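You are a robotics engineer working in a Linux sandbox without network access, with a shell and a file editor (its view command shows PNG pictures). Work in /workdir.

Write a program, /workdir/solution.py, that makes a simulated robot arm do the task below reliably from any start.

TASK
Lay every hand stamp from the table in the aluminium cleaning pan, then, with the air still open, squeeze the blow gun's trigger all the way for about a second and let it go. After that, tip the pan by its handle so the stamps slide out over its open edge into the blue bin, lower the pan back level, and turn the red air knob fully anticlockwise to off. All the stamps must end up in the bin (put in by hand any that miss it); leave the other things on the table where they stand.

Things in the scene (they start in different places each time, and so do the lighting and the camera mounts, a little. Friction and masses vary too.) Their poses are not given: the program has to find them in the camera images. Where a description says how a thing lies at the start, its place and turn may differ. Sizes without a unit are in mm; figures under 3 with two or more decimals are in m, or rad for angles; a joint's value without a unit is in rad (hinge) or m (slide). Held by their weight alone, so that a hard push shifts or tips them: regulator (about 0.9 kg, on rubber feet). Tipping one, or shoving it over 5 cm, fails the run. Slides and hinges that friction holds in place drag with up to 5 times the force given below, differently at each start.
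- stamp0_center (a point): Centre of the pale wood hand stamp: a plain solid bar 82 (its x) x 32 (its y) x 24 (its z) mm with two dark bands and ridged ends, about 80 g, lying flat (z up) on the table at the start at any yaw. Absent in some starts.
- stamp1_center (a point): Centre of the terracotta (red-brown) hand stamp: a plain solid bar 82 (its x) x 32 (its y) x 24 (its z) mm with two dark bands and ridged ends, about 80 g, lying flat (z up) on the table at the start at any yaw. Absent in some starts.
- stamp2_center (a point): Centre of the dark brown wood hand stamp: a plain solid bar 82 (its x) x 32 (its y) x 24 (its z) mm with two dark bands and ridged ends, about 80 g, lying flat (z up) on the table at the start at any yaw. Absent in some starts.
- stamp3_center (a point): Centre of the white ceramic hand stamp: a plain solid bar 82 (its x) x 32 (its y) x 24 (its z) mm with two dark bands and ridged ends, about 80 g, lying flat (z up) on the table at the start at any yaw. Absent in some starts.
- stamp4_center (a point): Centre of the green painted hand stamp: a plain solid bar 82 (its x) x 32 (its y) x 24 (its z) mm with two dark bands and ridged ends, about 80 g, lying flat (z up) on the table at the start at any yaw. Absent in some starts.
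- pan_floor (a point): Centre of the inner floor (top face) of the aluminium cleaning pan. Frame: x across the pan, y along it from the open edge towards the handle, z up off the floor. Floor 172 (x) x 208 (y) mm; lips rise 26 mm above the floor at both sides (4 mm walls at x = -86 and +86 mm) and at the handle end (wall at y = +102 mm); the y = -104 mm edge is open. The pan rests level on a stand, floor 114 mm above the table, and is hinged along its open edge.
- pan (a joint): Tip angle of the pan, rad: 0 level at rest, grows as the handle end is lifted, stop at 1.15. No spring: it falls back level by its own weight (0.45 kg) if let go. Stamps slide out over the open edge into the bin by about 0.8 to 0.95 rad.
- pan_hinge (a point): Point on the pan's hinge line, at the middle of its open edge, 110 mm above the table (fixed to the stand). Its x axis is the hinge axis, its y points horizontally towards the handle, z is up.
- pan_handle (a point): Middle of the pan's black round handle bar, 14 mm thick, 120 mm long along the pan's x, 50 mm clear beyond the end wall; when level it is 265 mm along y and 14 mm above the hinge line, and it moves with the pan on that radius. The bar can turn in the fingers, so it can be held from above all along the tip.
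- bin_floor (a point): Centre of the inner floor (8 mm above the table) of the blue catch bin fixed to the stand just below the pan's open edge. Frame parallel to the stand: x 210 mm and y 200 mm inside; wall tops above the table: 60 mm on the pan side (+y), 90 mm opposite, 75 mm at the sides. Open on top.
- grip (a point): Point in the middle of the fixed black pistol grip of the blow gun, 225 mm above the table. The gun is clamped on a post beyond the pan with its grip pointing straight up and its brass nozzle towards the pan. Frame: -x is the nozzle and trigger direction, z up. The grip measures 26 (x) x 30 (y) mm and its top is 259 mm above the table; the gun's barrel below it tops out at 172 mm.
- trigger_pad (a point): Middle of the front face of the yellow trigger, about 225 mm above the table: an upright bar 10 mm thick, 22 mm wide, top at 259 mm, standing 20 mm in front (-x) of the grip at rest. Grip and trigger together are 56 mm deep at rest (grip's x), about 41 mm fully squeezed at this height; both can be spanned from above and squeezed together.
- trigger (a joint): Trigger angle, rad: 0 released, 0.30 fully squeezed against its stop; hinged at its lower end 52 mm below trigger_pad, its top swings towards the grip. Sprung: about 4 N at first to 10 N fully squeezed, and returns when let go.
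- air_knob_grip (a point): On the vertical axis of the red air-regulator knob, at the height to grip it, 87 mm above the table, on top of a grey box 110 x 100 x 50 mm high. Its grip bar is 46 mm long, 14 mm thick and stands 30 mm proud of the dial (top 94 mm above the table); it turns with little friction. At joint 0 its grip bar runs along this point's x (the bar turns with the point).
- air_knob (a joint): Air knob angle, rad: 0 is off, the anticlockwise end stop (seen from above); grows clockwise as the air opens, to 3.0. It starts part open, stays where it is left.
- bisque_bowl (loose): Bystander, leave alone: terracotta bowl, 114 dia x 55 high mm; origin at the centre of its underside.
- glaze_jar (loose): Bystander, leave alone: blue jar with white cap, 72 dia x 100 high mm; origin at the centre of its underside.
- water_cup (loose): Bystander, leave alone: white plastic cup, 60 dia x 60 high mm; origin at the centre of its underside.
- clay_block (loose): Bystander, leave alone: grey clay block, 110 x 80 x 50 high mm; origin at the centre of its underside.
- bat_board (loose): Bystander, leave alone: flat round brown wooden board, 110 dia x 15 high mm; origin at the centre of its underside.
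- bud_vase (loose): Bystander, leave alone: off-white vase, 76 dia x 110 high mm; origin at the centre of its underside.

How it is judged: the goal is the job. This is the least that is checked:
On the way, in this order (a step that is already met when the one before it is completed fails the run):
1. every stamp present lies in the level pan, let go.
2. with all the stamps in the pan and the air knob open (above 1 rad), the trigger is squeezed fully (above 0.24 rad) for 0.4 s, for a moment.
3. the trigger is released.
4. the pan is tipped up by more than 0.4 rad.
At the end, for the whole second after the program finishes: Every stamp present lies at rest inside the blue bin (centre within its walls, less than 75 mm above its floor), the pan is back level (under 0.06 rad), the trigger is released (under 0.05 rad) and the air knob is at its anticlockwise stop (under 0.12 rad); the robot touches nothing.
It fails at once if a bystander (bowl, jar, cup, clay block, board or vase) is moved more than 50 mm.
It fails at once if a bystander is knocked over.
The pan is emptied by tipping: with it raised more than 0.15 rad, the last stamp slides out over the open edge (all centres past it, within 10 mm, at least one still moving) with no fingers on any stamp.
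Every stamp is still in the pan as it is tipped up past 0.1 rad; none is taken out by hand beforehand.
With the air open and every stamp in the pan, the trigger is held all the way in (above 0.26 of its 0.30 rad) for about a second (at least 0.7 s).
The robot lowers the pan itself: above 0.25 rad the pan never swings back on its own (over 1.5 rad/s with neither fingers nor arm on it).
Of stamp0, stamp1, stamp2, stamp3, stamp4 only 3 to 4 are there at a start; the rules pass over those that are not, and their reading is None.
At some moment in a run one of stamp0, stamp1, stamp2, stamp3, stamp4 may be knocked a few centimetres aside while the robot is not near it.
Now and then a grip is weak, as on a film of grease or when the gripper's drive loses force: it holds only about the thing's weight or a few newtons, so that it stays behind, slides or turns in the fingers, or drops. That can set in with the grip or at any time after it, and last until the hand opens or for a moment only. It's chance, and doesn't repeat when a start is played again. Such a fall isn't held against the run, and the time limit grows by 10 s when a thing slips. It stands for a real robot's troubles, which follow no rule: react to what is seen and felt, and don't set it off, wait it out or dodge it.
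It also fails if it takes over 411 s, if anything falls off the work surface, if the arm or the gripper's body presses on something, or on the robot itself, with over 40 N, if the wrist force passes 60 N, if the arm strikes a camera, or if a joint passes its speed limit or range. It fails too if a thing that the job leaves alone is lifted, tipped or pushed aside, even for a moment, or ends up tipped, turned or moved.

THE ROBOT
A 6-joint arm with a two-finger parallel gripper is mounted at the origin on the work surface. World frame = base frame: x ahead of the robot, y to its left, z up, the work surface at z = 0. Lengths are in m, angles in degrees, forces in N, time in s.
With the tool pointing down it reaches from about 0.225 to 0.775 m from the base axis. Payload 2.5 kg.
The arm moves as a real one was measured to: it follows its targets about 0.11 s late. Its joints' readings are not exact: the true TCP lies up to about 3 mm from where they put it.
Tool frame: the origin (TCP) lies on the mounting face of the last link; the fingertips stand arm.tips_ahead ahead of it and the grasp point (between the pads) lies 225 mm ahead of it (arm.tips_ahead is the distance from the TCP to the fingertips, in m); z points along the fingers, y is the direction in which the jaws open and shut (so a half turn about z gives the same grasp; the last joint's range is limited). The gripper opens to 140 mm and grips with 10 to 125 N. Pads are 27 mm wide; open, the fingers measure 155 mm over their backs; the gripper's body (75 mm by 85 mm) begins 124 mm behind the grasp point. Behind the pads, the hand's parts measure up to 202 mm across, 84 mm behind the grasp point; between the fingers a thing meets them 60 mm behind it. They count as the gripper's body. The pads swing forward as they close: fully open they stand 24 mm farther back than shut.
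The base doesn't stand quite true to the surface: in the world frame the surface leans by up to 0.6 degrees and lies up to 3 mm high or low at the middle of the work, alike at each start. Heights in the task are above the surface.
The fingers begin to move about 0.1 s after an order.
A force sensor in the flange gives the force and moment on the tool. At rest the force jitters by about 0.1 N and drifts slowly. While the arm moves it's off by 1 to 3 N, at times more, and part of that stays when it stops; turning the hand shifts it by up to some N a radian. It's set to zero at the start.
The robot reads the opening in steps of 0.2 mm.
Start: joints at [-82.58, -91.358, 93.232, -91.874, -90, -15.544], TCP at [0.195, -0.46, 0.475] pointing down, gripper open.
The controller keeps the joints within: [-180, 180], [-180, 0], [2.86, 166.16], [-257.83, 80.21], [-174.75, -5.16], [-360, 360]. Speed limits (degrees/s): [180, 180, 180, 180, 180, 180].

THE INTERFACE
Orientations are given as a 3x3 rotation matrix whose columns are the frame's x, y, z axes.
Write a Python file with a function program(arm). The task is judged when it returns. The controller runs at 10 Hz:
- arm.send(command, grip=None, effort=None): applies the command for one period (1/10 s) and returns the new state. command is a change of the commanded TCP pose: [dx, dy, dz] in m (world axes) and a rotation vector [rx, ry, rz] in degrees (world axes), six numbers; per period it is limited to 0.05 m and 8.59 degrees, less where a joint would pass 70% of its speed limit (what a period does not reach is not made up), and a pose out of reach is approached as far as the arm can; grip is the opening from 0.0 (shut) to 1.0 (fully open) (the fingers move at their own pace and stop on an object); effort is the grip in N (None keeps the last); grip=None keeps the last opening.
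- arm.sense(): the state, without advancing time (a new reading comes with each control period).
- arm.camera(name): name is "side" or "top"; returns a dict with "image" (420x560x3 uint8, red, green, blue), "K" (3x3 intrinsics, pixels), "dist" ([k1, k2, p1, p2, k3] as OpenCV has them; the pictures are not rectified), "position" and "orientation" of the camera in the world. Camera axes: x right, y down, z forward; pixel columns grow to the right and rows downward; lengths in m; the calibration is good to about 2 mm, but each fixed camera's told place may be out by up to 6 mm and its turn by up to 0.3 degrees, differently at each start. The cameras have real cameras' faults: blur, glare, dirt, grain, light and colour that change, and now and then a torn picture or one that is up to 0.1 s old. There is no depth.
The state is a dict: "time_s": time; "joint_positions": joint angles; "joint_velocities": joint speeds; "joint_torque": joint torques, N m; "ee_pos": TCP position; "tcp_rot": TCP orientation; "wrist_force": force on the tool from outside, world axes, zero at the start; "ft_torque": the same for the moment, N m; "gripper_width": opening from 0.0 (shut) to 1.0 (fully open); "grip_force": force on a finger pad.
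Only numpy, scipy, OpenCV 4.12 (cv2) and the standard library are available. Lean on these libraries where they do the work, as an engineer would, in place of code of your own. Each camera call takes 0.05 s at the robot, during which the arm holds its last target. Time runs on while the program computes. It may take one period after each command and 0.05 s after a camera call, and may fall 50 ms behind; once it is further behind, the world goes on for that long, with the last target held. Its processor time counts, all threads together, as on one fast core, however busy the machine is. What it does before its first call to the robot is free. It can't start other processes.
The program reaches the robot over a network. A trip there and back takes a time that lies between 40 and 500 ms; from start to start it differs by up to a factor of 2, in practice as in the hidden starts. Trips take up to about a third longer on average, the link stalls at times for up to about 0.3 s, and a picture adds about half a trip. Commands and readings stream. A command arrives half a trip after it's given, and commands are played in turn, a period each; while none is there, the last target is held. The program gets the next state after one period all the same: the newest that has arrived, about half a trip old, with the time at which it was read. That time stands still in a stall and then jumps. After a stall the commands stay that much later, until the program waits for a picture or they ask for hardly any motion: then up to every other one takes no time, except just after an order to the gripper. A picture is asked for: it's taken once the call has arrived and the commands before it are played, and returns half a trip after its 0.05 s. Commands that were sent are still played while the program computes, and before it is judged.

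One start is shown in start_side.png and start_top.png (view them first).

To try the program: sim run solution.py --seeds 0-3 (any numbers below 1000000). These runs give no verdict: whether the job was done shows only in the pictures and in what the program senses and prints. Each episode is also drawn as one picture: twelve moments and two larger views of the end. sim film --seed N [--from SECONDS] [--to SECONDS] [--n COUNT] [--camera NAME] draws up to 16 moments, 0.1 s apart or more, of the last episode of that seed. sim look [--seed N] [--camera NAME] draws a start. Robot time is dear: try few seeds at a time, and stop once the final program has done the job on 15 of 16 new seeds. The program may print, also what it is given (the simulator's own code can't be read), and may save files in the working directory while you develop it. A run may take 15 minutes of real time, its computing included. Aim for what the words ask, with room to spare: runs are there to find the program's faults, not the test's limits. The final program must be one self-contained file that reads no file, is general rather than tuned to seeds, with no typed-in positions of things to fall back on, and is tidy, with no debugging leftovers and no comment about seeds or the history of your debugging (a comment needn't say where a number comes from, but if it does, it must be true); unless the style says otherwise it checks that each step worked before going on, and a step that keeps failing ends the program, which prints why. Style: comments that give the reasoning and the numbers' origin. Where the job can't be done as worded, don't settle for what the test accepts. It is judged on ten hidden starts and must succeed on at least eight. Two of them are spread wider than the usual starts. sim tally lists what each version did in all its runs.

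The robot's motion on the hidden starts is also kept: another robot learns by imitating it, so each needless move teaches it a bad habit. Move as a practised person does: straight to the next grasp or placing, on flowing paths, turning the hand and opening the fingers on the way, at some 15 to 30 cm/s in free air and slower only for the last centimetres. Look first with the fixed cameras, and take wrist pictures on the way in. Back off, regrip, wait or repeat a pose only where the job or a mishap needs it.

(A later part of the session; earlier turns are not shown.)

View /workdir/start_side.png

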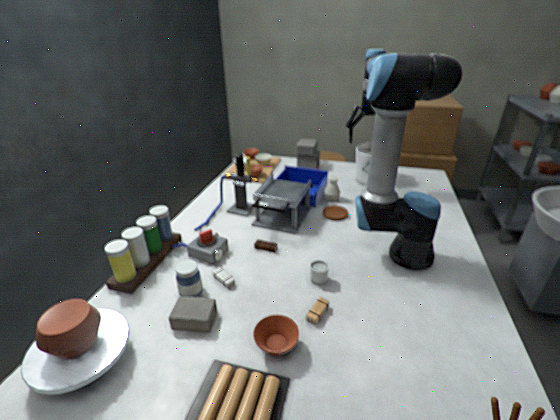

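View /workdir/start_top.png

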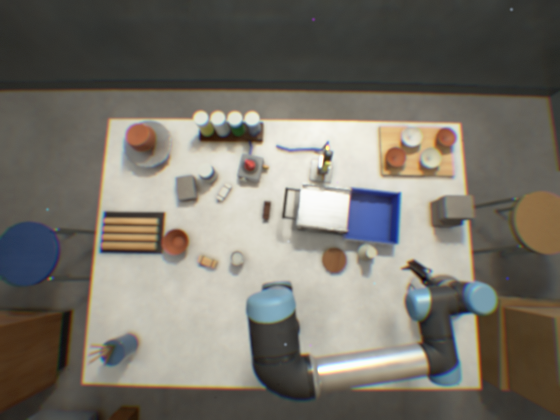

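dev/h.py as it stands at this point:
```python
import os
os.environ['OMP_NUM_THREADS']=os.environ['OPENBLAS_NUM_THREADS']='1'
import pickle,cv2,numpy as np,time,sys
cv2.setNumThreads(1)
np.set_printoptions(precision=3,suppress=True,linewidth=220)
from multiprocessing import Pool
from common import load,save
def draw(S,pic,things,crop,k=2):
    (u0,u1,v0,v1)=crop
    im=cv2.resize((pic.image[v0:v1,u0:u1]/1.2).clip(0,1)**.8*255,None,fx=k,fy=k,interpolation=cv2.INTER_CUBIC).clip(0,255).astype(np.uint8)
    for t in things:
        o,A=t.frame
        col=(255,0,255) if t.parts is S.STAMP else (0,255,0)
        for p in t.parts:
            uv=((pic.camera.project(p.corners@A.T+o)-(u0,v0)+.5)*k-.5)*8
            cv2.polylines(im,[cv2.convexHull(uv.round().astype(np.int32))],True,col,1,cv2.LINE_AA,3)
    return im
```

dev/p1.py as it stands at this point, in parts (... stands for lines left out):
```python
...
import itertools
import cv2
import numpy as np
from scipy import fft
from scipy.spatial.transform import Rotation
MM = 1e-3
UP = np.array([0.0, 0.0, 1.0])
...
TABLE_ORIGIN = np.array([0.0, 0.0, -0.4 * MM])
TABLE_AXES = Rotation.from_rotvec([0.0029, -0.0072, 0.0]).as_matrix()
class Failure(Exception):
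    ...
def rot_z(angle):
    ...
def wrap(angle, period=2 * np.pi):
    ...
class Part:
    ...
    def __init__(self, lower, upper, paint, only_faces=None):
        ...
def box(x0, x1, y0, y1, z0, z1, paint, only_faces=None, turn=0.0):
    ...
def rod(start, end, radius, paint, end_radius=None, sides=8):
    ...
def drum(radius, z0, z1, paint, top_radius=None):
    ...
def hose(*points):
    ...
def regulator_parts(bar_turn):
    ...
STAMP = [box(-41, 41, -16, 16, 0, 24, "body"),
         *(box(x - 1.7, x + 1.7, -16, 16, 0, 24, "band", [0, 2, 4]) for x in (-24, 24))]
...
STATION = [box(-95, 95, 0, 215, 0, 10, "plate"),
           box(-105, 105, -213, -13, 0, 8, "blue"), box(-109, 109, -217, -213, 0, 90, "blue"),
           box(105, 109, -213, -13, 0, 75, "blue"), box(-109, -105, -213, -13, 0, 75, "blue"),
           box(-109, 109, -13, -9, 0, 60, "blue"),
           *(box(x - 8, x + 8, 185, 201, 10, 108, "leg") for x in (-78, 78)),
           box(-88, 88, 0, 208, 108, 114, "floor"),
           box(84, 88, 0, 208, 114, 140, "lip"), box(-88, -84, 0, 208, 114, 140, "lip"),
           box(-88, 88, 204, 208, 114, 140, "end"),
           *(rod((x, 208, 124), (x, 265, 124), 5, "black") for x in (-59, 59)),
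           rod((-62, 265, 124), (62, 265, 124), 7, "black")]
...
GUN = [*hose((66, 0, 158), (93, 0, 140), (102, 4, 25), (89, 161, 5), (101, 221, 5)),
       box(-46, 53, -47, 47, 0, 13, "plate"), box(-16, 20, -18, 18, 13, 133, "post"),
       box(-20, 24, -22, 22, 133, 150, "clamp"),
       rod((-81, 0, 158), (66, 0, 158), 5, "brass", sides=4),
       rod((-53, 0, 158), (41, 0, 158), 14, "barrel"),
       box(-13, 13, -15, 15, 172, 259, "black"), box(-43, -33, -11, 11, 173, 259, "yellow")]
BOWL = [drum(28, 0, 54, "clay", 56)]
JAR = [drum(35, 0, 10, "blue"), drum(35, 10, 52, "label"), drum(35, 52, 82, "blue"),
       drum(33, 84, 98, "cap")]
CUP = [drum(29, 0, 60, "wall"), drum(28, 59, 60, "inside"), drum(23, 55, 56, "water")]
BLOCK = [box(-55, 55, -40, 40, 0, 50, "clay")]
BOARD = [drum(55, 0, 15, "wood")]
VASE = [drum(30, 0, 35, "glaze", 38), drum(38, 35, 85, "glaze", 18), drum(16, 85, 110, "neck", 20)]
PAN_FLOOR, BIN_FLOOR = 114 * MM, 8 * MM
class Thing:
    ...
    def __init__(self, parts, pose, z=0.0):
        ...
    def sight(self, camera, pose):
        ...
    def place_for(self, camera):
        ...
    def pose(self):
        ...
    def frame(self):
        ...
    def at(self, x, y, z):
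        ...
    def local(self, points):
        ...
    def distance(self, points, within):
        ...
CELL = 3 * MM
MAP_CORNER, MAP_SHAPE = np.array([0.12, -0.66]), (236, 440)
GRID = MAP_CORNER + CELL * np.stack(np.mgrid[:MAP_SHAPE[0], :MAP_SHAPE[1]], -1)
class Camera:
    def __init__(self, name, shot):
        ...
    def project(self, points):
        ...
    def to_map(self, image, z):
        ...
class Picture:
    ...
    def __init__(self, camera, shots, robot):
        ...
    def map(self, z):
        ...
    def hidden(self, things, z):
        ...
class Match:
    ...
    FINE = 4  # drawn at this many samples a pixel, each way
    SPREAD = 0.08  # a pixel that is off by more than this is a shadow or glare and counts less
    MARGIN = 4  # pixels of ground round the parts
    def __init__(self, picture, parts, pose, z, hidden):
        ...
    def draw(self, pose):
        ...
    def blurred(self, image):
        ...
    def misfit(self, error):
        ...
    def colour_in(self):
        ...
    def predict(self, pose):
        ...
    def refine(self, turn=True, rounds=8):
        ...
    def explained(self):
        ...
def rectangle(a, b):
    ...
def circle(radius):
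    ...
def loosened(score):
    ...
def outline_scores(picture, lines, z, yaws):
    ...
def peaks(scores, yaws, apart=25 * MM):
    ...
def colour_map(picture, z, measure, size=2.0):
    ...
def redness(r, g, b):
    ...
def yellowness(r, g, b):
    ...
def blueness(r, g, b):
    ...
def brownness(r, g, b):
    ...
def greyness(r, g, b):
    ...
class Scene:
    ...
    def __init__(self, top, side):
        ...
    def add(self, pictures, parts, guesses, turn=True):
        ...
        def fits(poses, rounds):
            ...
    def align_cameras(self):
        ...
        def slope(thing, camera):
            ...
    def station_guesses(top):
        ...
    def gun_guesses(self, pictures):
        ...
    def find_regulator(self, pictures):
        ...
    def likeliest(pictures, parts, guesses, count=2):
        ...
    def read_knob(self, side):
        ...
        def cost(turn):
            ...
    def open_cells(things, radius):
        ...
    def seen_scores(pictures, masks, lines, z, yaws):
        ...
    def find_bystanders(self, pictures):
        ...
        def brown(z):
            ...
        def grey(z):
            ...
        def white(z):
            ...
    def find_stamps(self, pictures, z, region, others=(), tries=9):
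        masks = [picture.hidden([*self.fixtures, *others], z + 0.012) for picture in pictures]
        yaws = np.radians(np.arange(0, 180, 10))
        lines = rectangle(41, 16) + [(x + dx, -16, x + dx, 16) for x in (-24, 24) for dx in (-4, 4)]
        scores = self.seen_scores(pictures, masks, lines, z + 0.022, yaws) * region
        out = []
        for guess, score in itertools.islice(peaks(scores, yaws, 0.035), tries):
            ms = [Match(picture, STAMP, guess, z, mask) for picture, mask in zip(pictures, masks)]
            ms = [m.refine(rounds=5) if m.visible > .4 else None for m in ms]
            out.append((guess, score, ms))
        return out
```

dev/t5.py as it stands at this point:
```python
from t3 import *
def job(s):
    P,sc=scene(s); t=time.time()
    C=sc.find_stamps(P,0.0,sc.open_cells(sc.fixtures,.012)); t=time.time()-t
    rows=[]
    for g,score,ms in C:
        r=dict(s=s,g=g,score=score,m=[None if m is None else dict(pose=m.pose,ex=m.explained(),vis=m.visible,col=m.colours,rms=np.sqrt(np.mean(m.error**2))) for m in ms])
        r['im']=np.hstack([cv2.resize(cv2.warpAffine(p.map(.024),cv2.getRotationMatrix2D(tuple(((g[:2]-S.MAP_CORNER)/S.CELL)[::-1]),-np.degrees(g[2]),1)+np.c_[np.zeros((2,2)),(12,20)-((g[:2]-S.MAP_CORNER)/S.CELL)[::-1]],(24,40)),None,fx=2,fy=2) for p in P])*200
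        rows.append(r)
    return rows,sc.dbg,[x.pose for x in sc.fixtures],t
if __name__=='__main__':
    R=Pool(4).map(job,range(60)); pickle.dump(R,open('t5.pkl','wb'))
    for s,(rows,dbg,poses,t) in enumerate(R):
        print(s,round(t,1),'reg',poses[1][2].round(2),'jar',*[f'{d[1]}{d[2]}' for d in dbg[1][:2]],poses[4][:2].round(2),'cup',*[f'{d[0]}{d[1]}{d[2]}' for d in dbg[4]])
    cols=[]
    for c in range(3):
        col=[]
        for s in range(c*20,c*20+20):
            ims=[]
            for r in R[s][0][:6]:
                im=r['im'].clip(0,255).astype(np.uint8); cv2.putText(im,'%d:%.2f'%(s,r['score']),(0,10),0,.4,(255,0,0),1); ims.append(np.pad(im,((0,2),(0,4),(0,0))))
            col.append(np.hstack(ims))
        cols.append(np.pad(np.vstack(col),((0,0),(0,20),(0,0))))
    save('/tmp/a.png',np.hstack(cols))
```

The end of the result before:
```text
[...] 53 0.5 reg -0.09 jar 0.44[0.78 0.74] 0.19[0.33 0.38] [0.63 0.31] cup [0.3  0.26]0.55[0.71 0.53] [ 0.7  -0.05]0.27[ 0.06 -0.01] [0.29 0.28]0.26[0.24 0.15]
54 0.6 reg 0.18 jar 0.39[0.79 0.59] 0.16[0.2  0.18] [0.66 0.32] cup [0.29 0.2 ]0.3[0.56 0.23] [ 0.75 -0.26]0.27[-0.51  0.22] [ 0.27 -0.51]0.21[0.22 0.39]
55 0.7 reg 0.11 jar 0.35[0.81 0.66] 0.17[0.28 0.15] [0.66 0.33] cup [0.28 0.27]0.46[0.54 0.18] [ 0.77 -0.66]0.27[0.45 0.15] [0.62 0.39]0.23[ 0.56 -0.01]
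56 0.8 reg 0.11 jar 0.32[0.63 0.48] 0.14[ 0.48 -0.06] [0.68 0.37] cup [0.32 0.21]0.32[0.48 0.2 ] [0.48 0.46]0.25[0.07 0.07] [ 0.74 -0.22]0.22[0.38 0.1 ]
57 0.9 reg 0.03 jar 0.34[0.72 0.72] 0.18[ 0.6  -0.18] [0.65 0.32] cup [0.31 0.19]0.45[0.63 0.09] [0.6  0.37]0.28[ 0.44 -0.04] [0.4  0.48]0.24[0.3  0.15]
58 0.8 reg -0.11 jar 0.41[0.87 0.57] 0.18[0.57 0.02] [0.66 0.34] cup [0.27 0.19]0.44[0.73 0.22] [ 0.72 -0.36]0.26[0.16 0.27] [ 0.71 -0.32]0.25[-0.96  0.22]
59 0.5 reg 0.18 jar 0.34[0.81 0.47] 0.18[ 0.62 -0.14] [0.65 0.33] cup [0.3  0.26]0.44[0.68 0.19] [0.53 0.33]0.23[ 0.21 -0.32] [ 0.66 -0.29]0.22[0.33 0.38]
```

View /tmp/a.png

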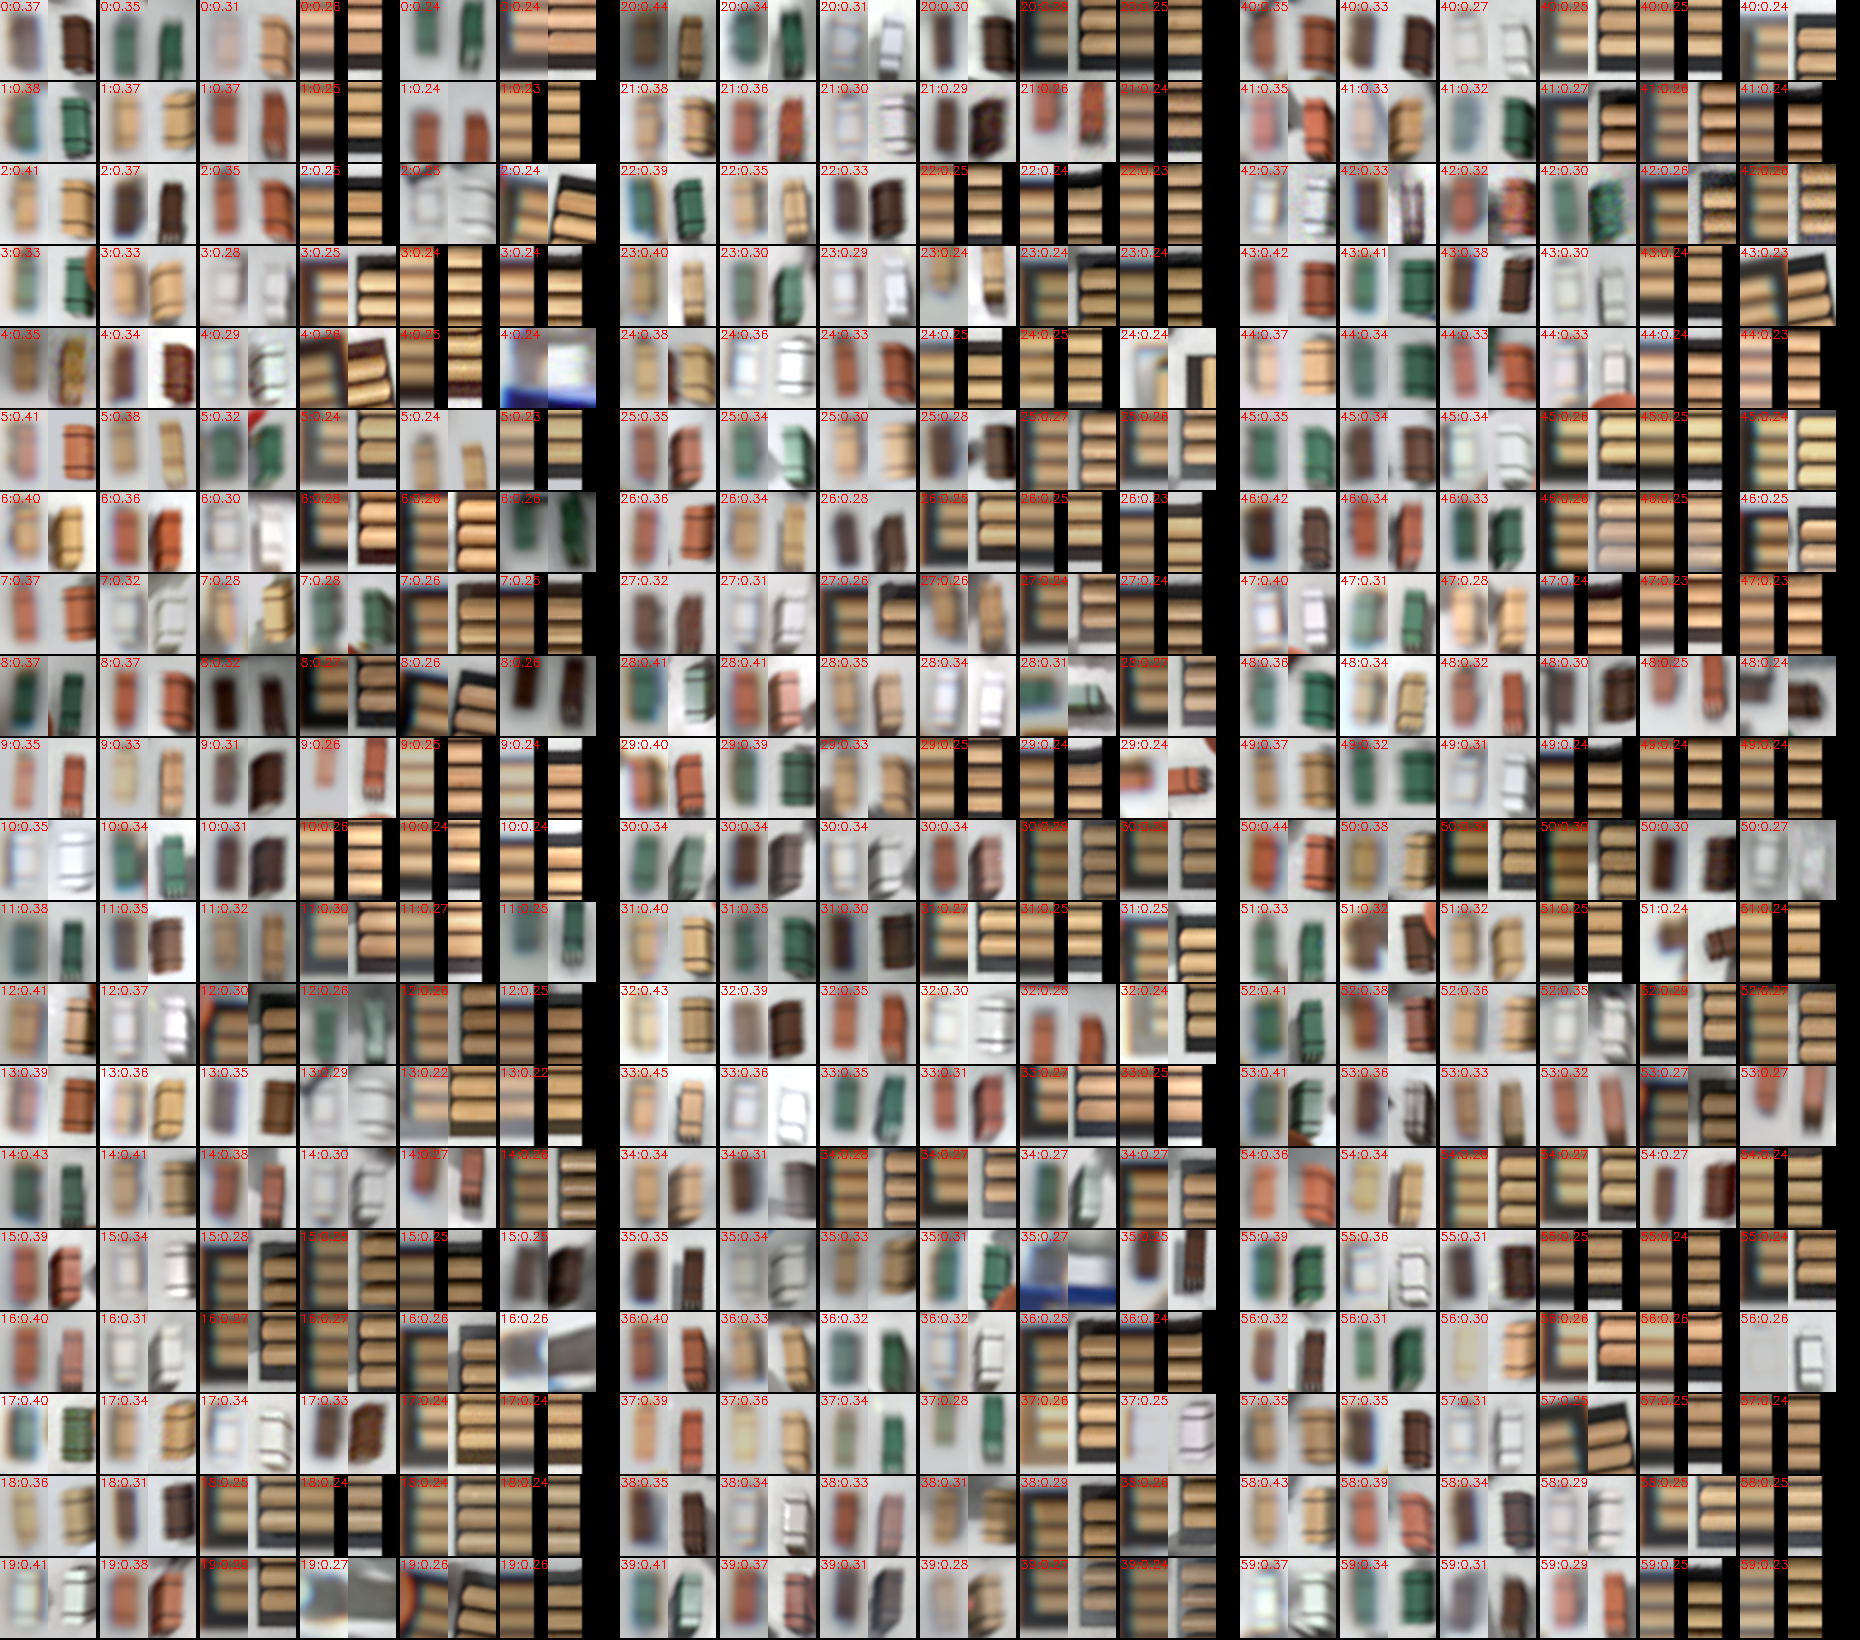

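```bash
cd /workdir/dev; python3 - <<'E'
s=open('p1.py').read()
a=s.index('        lines = rectangle(41, 16) +'); b=s.index('        out = []\n        for guess, score')
s=s[:a]+'''        bands = [(x, -16, x, 16) for x in (-28, -20, 20, 28)]
        outline = self.seen_scores(pictures, masks, rectangle(41, 16), z + 0.022, yaws)
        scores = outline + 0.25 * np.maximum(self.seen_scores(pictures, masks, bands, z + 0.024, yaws), 0)
        scores = scores * region
'''+s[b:]
s=s.replace("tries=9","tries=12").replace("peaks(scores, yaws, 0.035)","peaks(scores, yaws, 0.045)")
s+='''
    def table_cells(self, top):
        r, g, b = cv2.split(top.map(0.0))
        bare = (greyness(r, g, b) > 0.6) & (g > 0.35)
        known = top.camera.to_map(np.uint8(top.hidden(self.fixtures, 0.0)), 0.0) > 0
        return (cv2.blur(np.float32(bare | known), (45, 45)) > 0.5) & self.open_cells(self.fixtures, 0.012)
'''
open('p1.py','w').write(s)
E
sed -i 's/sc.open_cells(sc.fixtures,.012)/sc.table_cells(P[0])/; s/^        print(s,round(t,1).*/        pass/' t5.py; python3 t5.py; cat > t6.py <<'E'
from h import *
R=pickle.load(open('t5.pkl','rb')); A=[]
for rows,*_ in R:
    for k,r in enumerate(rows):
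        m=r['m']; ex=[x['ex'] if x else np.nan for x in m]
        r['ex']=ex; r['k']=k; r['key']=np.nanmean(ex) if any(m) else 0
        r['d']=np.linalg.norm(m[0]['pose'][:2]-m[1]['pose'][:2])*1e3 if all(m) else -1
        r['dy']=np.degrees(m[0]['pose'][2]-m[1]['pose'][2]) if all(m) else -1
        A.append(r)
A.sort(key=lambda r:-r['key'])
print(np.histogram([r['key'] for r in A],np.arange(0,1.01,.05))[0])
B=A[170:270]; ims=[]
for i,r in enumerate(B):
    im=r['im'].clip(0,255).astype(np.uint8); im=cv2.resize(im,None,fx=1.5,fy=1.5); cv2.putText(im,str(i),(0,12),0,.5,(255,0,0),1); ims.append(np.pad(im,((0,2),(0,4),(0,0))))
    x=r['m'][1] or r['m'][0]; c=x['col']
    print(i,r['s'],r['k'],r['g'][:2].round(2),'sc %.2f ex %.2f %.2f d %.0f %.0f'%(r['score'],*r['ex'],r['d'],r['dy']),'vis',[round(y['vis'],1) if y else 0 for y in r['m']].__repr__().replace('np.float64',''),'body',c['body'].round(1),'band %.2f gr %.2f'%(c.get('band',c['body']).mean(),c['ground'].mean()))
save('/tmp/a.png',np.vstack([np.hstack(ims[i*10:i*10+10]) for i in range(10)]))
print(np.percentile([r['d'] for r in A[:170]],[50,90,99]),np.percentile([abs(r['dy']) for r in A[:170]],[50,90,99]),np.bincount([r['k'] for r in A[:200]]))
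E
python3 t6.py
```

View /tmp/a.png

```text
[13 18 20 41 64 55 50 54 56 73 40 41 40 55 47 23  6  0  0  0]
0 25 4 [0.49 0.3 ] sc 0.55 ex 0.80 0.40 d 3 -2 vis [(1.0), (1.0)] body [0.6 0.8 0.7] band 0.33 gr 1.03
1 26 3 [0.54 0.22] sc 0.57 ex 0.70 0.50 d 5 2 vis [(1.0), (1.0)] body [0.9 0.8 0.6] band 0.56 gr 0.96
2 10 8 [0.5  0.03] sc 0.35 ex 0.57 0.62 d 15 -0 vis [(0.9), (1.0)] body [0.7 0.7 0.7] band 0.69 gr 0.79
3 59 0 [0.39 0.17] sc 0.62 ex 0.64 0.55 d 1 3 vis [(1.0), (1.0)] body [0.3 0.5 0.4] band 0.19 gr 1.03
4 52 9 [ 0.69 -0.5 ] sc 0.38 ex 0.59 nan d -1 -1 vis [(1.0), 0] body [1.1 0.9 0.7] band 0.96 gr 1.01
5 0 1 [0.34 0.31] sc 0.64 ex 0.61 0.58 d 3 -0 vis [(1.0), (1.0)] body [0.4 0.3 0.3] band 0.15 gr 1.08
6 33 0 [0.35 0.43] sc 0.64 ex 0.58 0.61 d 5 3 vis [(1.0), (1.0)] body [1.  0.8 0.7] band 0.36 gr 1.03
7 30 5 [0.5  0.24] sc 0.48 ex 0.59 0.59 d 4 1 vis [(1.0), (1.0)] body [0.8 0.8 0.8] band 0.27 gr 0.86
8 51 2 [0.37 0.4 ] sc 0.53 ex 0.53 0.64 d 4 1 vis [(1.0), (0.9)] body [0.5 0.3 0.3] band 0.19 gr 1.10
9 4 0 [0.47 0.34] sc 0.68 ex 0.77 0.40 d 4 -2 vis [(1.0), (1.0)] body [0.6 0.4 0.3] band 0.22 gr 1.21
10 7 6 [0.47 0.08] sc 0.39 ex 0.67 0.50 d 13 -4 vis [(0.8), (1.0)] body [0.8 0.8 0.8] band 0.79 gr 0.84
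11 53 4 [0.48 0.58] sc 0.55 ex 0.69 0.47 d 8 2 vis [(1.0), (1.0)] body [0.4 0.3 0.3] band 0.35 gr 0.81
12 50 5 [0.48 0.03] sc 0.44 ex 0.63 0.53 d 5 -3 vis [(1.0), (1.0)] body [0.8 0.8 0.8] band 0.76 gr 0.85
13 17 5 [0.56 0.05] sc 0.43 ex 0.72 0.44 d 12 -2 vis [(0.9), (1.0)] body [0.7 0.7 0.8] band 0.76 gr 0.83
14 35 2 [0.34 0.29] sc 0.54 ex 0.63 0.52 d 3 -3 vis [(1.0), (0.7)] body [0.4 0.6 0.5] band 0.25 gr 1.07
15 34 10 [0.54 0.14] sc 0.41 ex 0.51 0.64 d 6 1 vis [(1.0), (1.0)] body [0.9 0.9 0.9] band 0.75 gr 0.92
16 38 5 [0.43 0.44] sc 0.44 ex 0.54 0.62 d 2 -2 vis [(1.0), (1.0)] body [0.9 0.8 0.8] band 0.28 gr 0.88
17 49 9 [0.42 0.31] sc 0.40 ex 0.58 0.57 d 7 -2 vis [(1.0), (1.0)] body [0.9 0.9 0.9] band 0.34 gr 0.91
18 6 1 [0.29 0.37] sc 0.60 ex 0.54 0.61 d 2 3 vis [(1.0), (1.0)] body [1.  0.8 0.5] band 0.28 gr 1.08
19 10 2 [0.41 0.41] sc 0.57 ex 0.70 0.44 d 3 1 vis [(1.0), (1.0)] body [0.5 0.7 0.6] band 0.35 gr 0.96
20 52 4 [0.45 0.07] sc 0.51 ex 0.49 0.65 d 3 5 vis [(1.0), (1.0)] body [0.7 0.6 0.5] band 0.17 gr 0.95
21 43 6 [0.46 0.24] sc 0.42 ex 0.61 0.53 d 6 0 vis [(1.0), (1.0)] body [0.9 1.  0.9] band 0.39 gr 0.97
22 16 2 [ 0.55 -0.  ] sc 0.56 ex 0.60 0.54 d 1 -1 vis [(1.0), (1.0)] body [0.4 0.3 0.3] band 0.22 gr 0.89
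23 46 4 [0.48 0.59] sc 0.48 ex 0.64 0.50 d 5 -0 vis [(1.0), (1.0)] body [0.7 0.7 0.7] band 0.73 gr 0.97
24 42 4 [0.5  0.25] sc 0.52 ex 0.64 0.50 d 2 2 vis [(1.0), (1.0)] body [0.7 0.4 0.4] band 0.22 gr 0.79
25 17 10 [0.51 0.06] sc 0.32 ex 0.72 0.41 d 22 0 vis [(0.7), (1.0)] body [0.7 0.7 0.7] band 0.73 gr 0.80
26 59 2 [0.51 0.11] sc 0.59 ex 0.69 0.44 d 3 -5 vis [(1.0), (1.0)] body [0.4 0.4 0.3] band 0.24 gr 0.98
27 27 3 [0.46 0.22] sc 0.49 ex 0.60 0.53 d 2 -3 vis [(1.0), (1.0)] body [0.8 0.6 0.5] band 0.44 gr 0.86
28 5 8 [ 0.54 -0.09] sc 0.39 ex 0.55 0.58 d 9 -3 vis [(0.8), (1.0)] body [0.7 0.7 0.7] band 0.74 gr 0.71
29 51 7 [0.51 0.03] sc 0.42 ex 0.56 0.57 d 12 -3 vis [(0.9), (1.0)] body [0.7 0.7 0.7] band 0.72 gr 0.80
30 20 3 [0.48 0.58] sc 0.55 ex 0.69 0.44 d 2 2 vis [(1.0), (1.0)] body [0.4 0.3 0.3] band 0.34 gr 0.86
31 7 4 [0.58 0.41] sc 0.45 ex 0.49 0.63 d 3 -0 vis [(1.0), (1.0)] body [0.9 0.7 0.5] band 0.33 gr 0.92
32 17 6 [0.41 0.37] sc 0.40 ex 0.48 0.64 d 3 -1 vis [(1.0), (1.0)] body [1.1 1.  1. ] band 0.39 gr 1.09
33 3 5 [0.51 0.  ] sc 0.41 ex 0.57 0.55 d 14 -1 vis [(0.9), (1.0)] body [0.8 0.8 0.8] band 0.83 gr 0.83
34 0 9 [ 0.52 -0.11] sc 0.34 ex 0.62 0.50 d 11 -3 vis [(0.6), (1.0)] body [0.7 0.7 0.7] band 0.74 gr 0.75
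35 20 6 [0.5  0.35] sc 0.40 ex 0.49 0.62 d 2 -7 vis [(1.0), (1.0)] body [0.9 0.9 1. ] band 0.35 gr 0.94
36 19 1 [0.48 0.59] sc 0.55 ex 0.67 0.44 d 4 2 vis [(1.0), (1.0)] body [0.4 0.4 0.3] band 0.39 gr 0.88
37 35 10 [ 0.48 -0.1 ] sc 0.36 ex 0.64 0.47 d 5 -4 vis [(0.6), (1.0)] body [0.6 0.6 0.6] band 0.57 gr 0.57
38 10 9 [ 0.69 -0.48] sc 0.34 ex 0.59 0.52 d 14 -3 vis [(1.0), (0.5)] body [0.9 0.7 0.6] band 0.82 gr 0.90
39 40 4 [0.48 0.63] sc 0.47 ex 0.67 0.43 d 6 1 vis [(1.0), (1.0)] body [0.4 0.4 0.3] band 0.40 gr 1.07
40 45 1 [0.48 0.59] sc 0.57 ex 0.65 0.45 d 3 0 vis [(1.0), (1.0)] body [0.5 0.4 0.4] band 0.44 gr 1.04
41 45 0 [0.44 0.19] sc 0.63 ex 0.59 0.51 d 5 2 vis [(1.0), (1.0)] body [0.5 0.4 0.3] band 0.23 gr 1.05
42 0 8 [ 0.68 -0.48] sc 0.34 ex 0.59 0.50 d 7 2 vis [(1.0), (0.8)] body [0.7 0.6 0.4] band 0.46 gr 0.78
43 8 4 [0.48 0.57] sc 0.46 ex 0.66 0.43 d 3 2 vis [(1.0), (1.0)] body [0.3 0.3 0.2] band 0.27 gr 0.81
44 25 5 [0.61 0.09] sc 0.47 ex 0.40 0.69 d 3 0 vis [(1.0), (0.9)] body [0.8 0.7 0.6] band 0.38 gr 1.02
45 54 1 [0.47 0.59] sc 0.59 ex 0.67 0.42 d 1 1 vis [(1.0), (1.0)] body [0.5 0.4 0.3] band 0.44 gr 0.93
46 16 1 [0.48 0.58] sc 0.56 ex 0.64 0.45 d 3 3 vis [(1.0), (1.0)] body [0.4 0.4 0.4] band 0.42 gr 0.92
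47 55 2 [0.47 0.59] sc 0.56 ex 0.64 0.44 d 2 2 vis [(1.0), (1.0)] body [0.4 0.3 0.3] band 0.36 gr 0.98
48 57 1 [0.48 0.59] sc 0.56 ex 0.66 0.42 d 2 2 vis [(1.0), (1.0)] body [0.4 0.3 0.3] band 0.33 gr 0.98
49 42 0 [0.56 0.44] sc 0.66 ex 0.74 0.34 d 3 -1 vis [(1.0), (1.0)] body [0.6 0.5 0.5] band 0.30 gr 1.05
50 26 9 [ 0.31 -0.5 ] sc 0.33 ex 0.53 0.55 d 15 -19 vis [(1.0), (1.0)] body [0.9 0.9 0.9] band 0.83 gr 0.74
51 35 1 [0.47 0.59] sc 0.59 ex 0.68 0.40 d 3 1 vis [(1.0), (1.0)] body [0.4 0.4 0.4] band 0.44 gr 0.96
52 27 5 [0.73 0.01] sc 0.43 ex 0.48 0.59 d 22 -5 vis [(0.9), (0.9)] body [1.  0.9 0.9] band 0.89 gr 1.16
53 58 5 [0.48 0.64] sc 0.43 ex 0.64 0.43 d 6 0 vis [(1.0), (1.0)] body [0.5 0.5 0.4] band 0.49 gr 1.02
54 59 6 [0.53 0.34] sc 0.50 ex 0.47 0.60 d 5 -3 vis [(1.0), (1.0)] body [0.9 0.9 0.9] band 0.34 gr 0.82
55 34 7 [ 0.31 -0.51] sc 0.42 ex 0.41 0.66 d 7 -4 vis [(1.0), (1.0)] body [1.1 1.1 1.1] band 1.12 gr 0.75
56 0 5 [0.48 0.57] sc 0.41 ex 0.69 0.38 d 8 1 vis [(1.0), (1.0)] body [0.4 0.4 0.3] band 0.38 gr 1.04
57 16 6 [0.45 0.13] sc 0.45 ex 0.44 0.63 d 7 0 vis [(1.0), (1.0)] body [0.9 0.9 0.8] band 0.47 gr 0.96
58 12 3 [0.48 0.59] sc 0.51 ex 0.65 0.42 d 6 0 vis [(1.0), (1.0)] body [0.3 0.3 0.2] band 0.28 gr 0.79
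59 6 5 [0.56 0.2 ] sc 0.44 ex 0.47 0.59 d 5 2 vis [(1.0), (1.0)] body [1.1 1.1 1.1] band 0.75 gr 1.04
60 43 3 [0.47 0.59] sc 0.58 ex 0.66 0.39 d 5 1 vis [(1.0), (1.0)] body [0.4 0.3 0.3] band 0.38 gr 0.92
61 32 6 [0.48 0.59] sc 0.48 ex 0.65 0.40 d 3 3 vis [(1.0), (1.0)] body [0.4 0.4 0.3] band 0.38 gr 1.07
62 7 8 [0.45 0.29] sc 0.39 ex 0.46 0.58 d 3 -3 vis [(1.0), (1.0)] body [0.9 0.9 0.9] band 0.51 gr 0.95
63 21 6 [ 0.79 -0.08] sc 0.41 ex 0.50 0.54 d 23 -3 vis [(0.9), (0.9)] body [0.8 0.8 0.9] band 0.85 gr 1.10
64 52 2 [0.48 0.59] sc 0.56 ex 0.65 0.38 d 8 0 vis [(1.0), (1.0)] body [0.4 0.3 0.3] band 0.37 gr 0.94
65 37 9 [0.43 0.19] sc 0.35 ex 0.36 0.67 d 7 0 vis [(1.0), (1.0)] body [0.6 0.7 0.6] band 0.67 gr 1.03
66 1 1 [0.43 0.46] sc 0.59 ex 0.54 0.49 d 0 -1 vis [(1.0), (1.0)] body [0.4 0.5 0.5] band 0.19 gr 0.98
67 32 7 [ 0.52 -0.1 ] sc 0.47 ex 0.63 0.40 d 4 -6 vis [(0.7), (1.0)] body [0.7 0.7 0.7] band 0.71 gr 0.67
68 18 1 [0.47 0.59] sc 0.58 ex 0.63 0.40 d 3 1 vis [(1.0), (1.0)] body [0.4 0.4 0.4] band 0.46 gr 0.90
69 31 6 [ 0.78 -0.11] sc 0.40 ex 0.55 0.47 d 22 -4 vis [(0.9), (0.9)] body [0.9 1.  1. ] band 0.91 gr 1.11
70 57 10 [ 0.45 -0.14] sc 0.33 ex 0.43 0.60 d 8 1 vis [(0.6), (1.0)] body [0.7 0.7 0.7] band 0.72 gr 0.68
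71 26 5 [ 0.72 -0.02] sc 0.37 ex 0.60 0.42 d 21 -1 vis [(0.9), (0.9)] body [0.8 0.8 0.8] band 0.82 gr 0.96
72 28 5 [0.48 0.59] sc 0.51 ex 0.64 0.38 d 7 0 vis [(1.0), (1.0)] body [0.6 0.5 0.5] band 0.57 gr 0.99
73 11 10 [ 0.27 -0.47] sc 0.31 ex 0.52 0.50 d 29 6 vis [(1.0), (1.0)] body [1.2 1.3 1.3] band 1.11 gr 0.84
74 29 7 [0.48 0.57] sc 0.42 ex 0.68 0.34 d 7 1 vis [(1.0), (1.0)] body [0.5 0.4 0.4] band 0.42 gr 1.08
75 51 1 [0.47 0.59] sc 0.57 ex 0.61 0.41 d 3 3 vis [(1.0), (1.0)] body [0.4 0.4 0.3] band 0.40 gr 0.98
76 6 6 [ 0.75 -0.03] sc 0.41 ex 0.51 0.50 d 20 -4 vis [(0.9), (0.8)] body [0.6 0.6 0.7] band 0.65 gr 0.82
77 31 2 [0.48 0.59] sc 0.58 ex 0.63 0.38 d 3 2 vis [(1.0), (1.0)] body [0.5 0.5 0.4] band 0.50 gr 1.03
78 29 5 [0.52 0.01] sc 0.43 ex 0.58 0.43 d 15 -2 vis [(0.8), (1.0)] body [0.8 0.8 0.8] band 0.79 gr 0.81
79 25 2 [0.47 0.59] sc 0.56 ex 0.61 0.39 d 4 1 vis [(1.0), (1.0)] body [0.6 0.6 0.5] band 0.62 gr 0.93
80 58 6 [ 0.75 -0.1 ] sc 0.42 ex 0.54 0.46 d 20 -3 vis [(0.9), (0.8)] body [0.9 0.9 0.9] band 0.92 gr 1.05
81 6 2 [0.48 0.59] sc 0.57 ex 0.62 0.38 d 4 2 vis [(1.0), (1.0)] body [0.5 0.3 0.2] band 0.38 gr 1.08
82 39 3 [0.48 0.59] sc 0.54 ex 0.61 0.39 d 4 1 vis [(1.0), (1.0)] body [0.6 0.5 0.5] band 0.58 gr 0.84
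83 34 5 [ 0.68 -0.49] sc 0.46 ex 0.34 0.66 d 19 4 vis [(1.0), (0.9)] body [0.6 0.5 0.4] band 0.22 gr 1.14
84 3 4 [0.42 0.11] sc 0.41 ex 0.43 0.56 d 2 -1 vis [(1.0), (1.0)] body [1. 1. 1.] band 0.41 gr 0.94
85 32 3 [0.45 0.62] sc 0.58 ex 0.57 0.42 d 4 0 vis [(1.0), (1.0)] body [0.9 0.7 0.5] band 0.67 gr 0.57
86 41 9 [0.53 0.07] sc 0.38 ex 0.65 0.34 d 7 -1 vis [(0.9), (1.0)] body [0.6 0.6 0.6] band 0.67 gr 0.68
87 41 3 [0.47 0.59] sc 0.54 ex 0.59 0.40 d 5 1 vis [(1.0), (1.0)] body [0.7 0.6 0.5] band 0.60 gr 0.95
88 26 2 [0.47 0.59] sc 0.58 ex 0.62 0.37 d 2 1 vis [(1.0), (1.0)] body [0.4 0.4 0.3] band 0.41 gr 0.95
89 52 7 [ 0.76 -0.11] sc 0.43 ex 0.49 0.49 d 20 -3 vis [(0.9), (0.9)] body [0.8 0.8 0.9] band 0.84 gr 1.10
90 33 3 [0.48 0.59] sc 0.57 ex 0.63 0.35 d 2 4 vis [(1.0), (1.0)] body [0.5 0.4 0.4] band 0.44 gr 0.96
91 28 7 [ 0.7  -0.01] sc 0.44 ex 0.61 0.37 d 12 -3 vis [(0.8), (0.7)] body [1.1 1.1 1. ] band 1.23 gr 1.31
92 22 5 [0.48 0.63] sc 0.44 ex 0.57 0.41 d 2 -1 vis [(1.0), (1.0)] body [0.5 0.4 0.4] band 0.45 gr 1.08
93 21 9 [0.48 0.58] sc 0.39 ex 0.65 0.32 d 1 0 vis [(1.0), (1.0)] body [0.4 0.4 0.4] band 0.42 gr 0.99
94 46 9 [0.77 0.3 ] sc 0.38 ex 0.49 nan d -1 -1 vis [(1.0), 0] body [1.  1.1 1. ] band 1.00 gr 0.78
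95 36 3 [0.47 0.59] sc 0.54 ex 0.56 0.41 d 3 -0 vis [(1.0), (1.0)] body [0.6 0.5 0.5] band 0.58 gr 0.97
96 1 11 [ 0.49 -0.13] sc 0.32 ex 0.38 0.59 d 8 -1 vis [(0.6), (1.0)] body [0.7 0.7 0.7] band 0.69 gr 0.63
97 2 9 [ 0.55 -0.02] sc 0.36 ex 0.46 0.51 d 11 -6 vis [(0.8), (1.0)] body [0.7 0.7 0.7] band 0.68 gr 0.80
98 45 9 [0.35 0.54] sc 0.34 ex 0.65 0.32 d 18 -1 vis [(1.0), (1.0)] body [1. 1. 1.] band 0.93 gr 0.96
99 13 5 [0.48 0.58] sc 0.51 ex 0.58 0.39 d 2 2 vis [(1.0), (1.0)] body [0.5 0.5 0.3] band 0.46 gr 1.07
[ 2.841  5.512 12.984] [1.289 2.944 5.556] [58 42 29 18 16 11  7  4  6  2  5  2]
```

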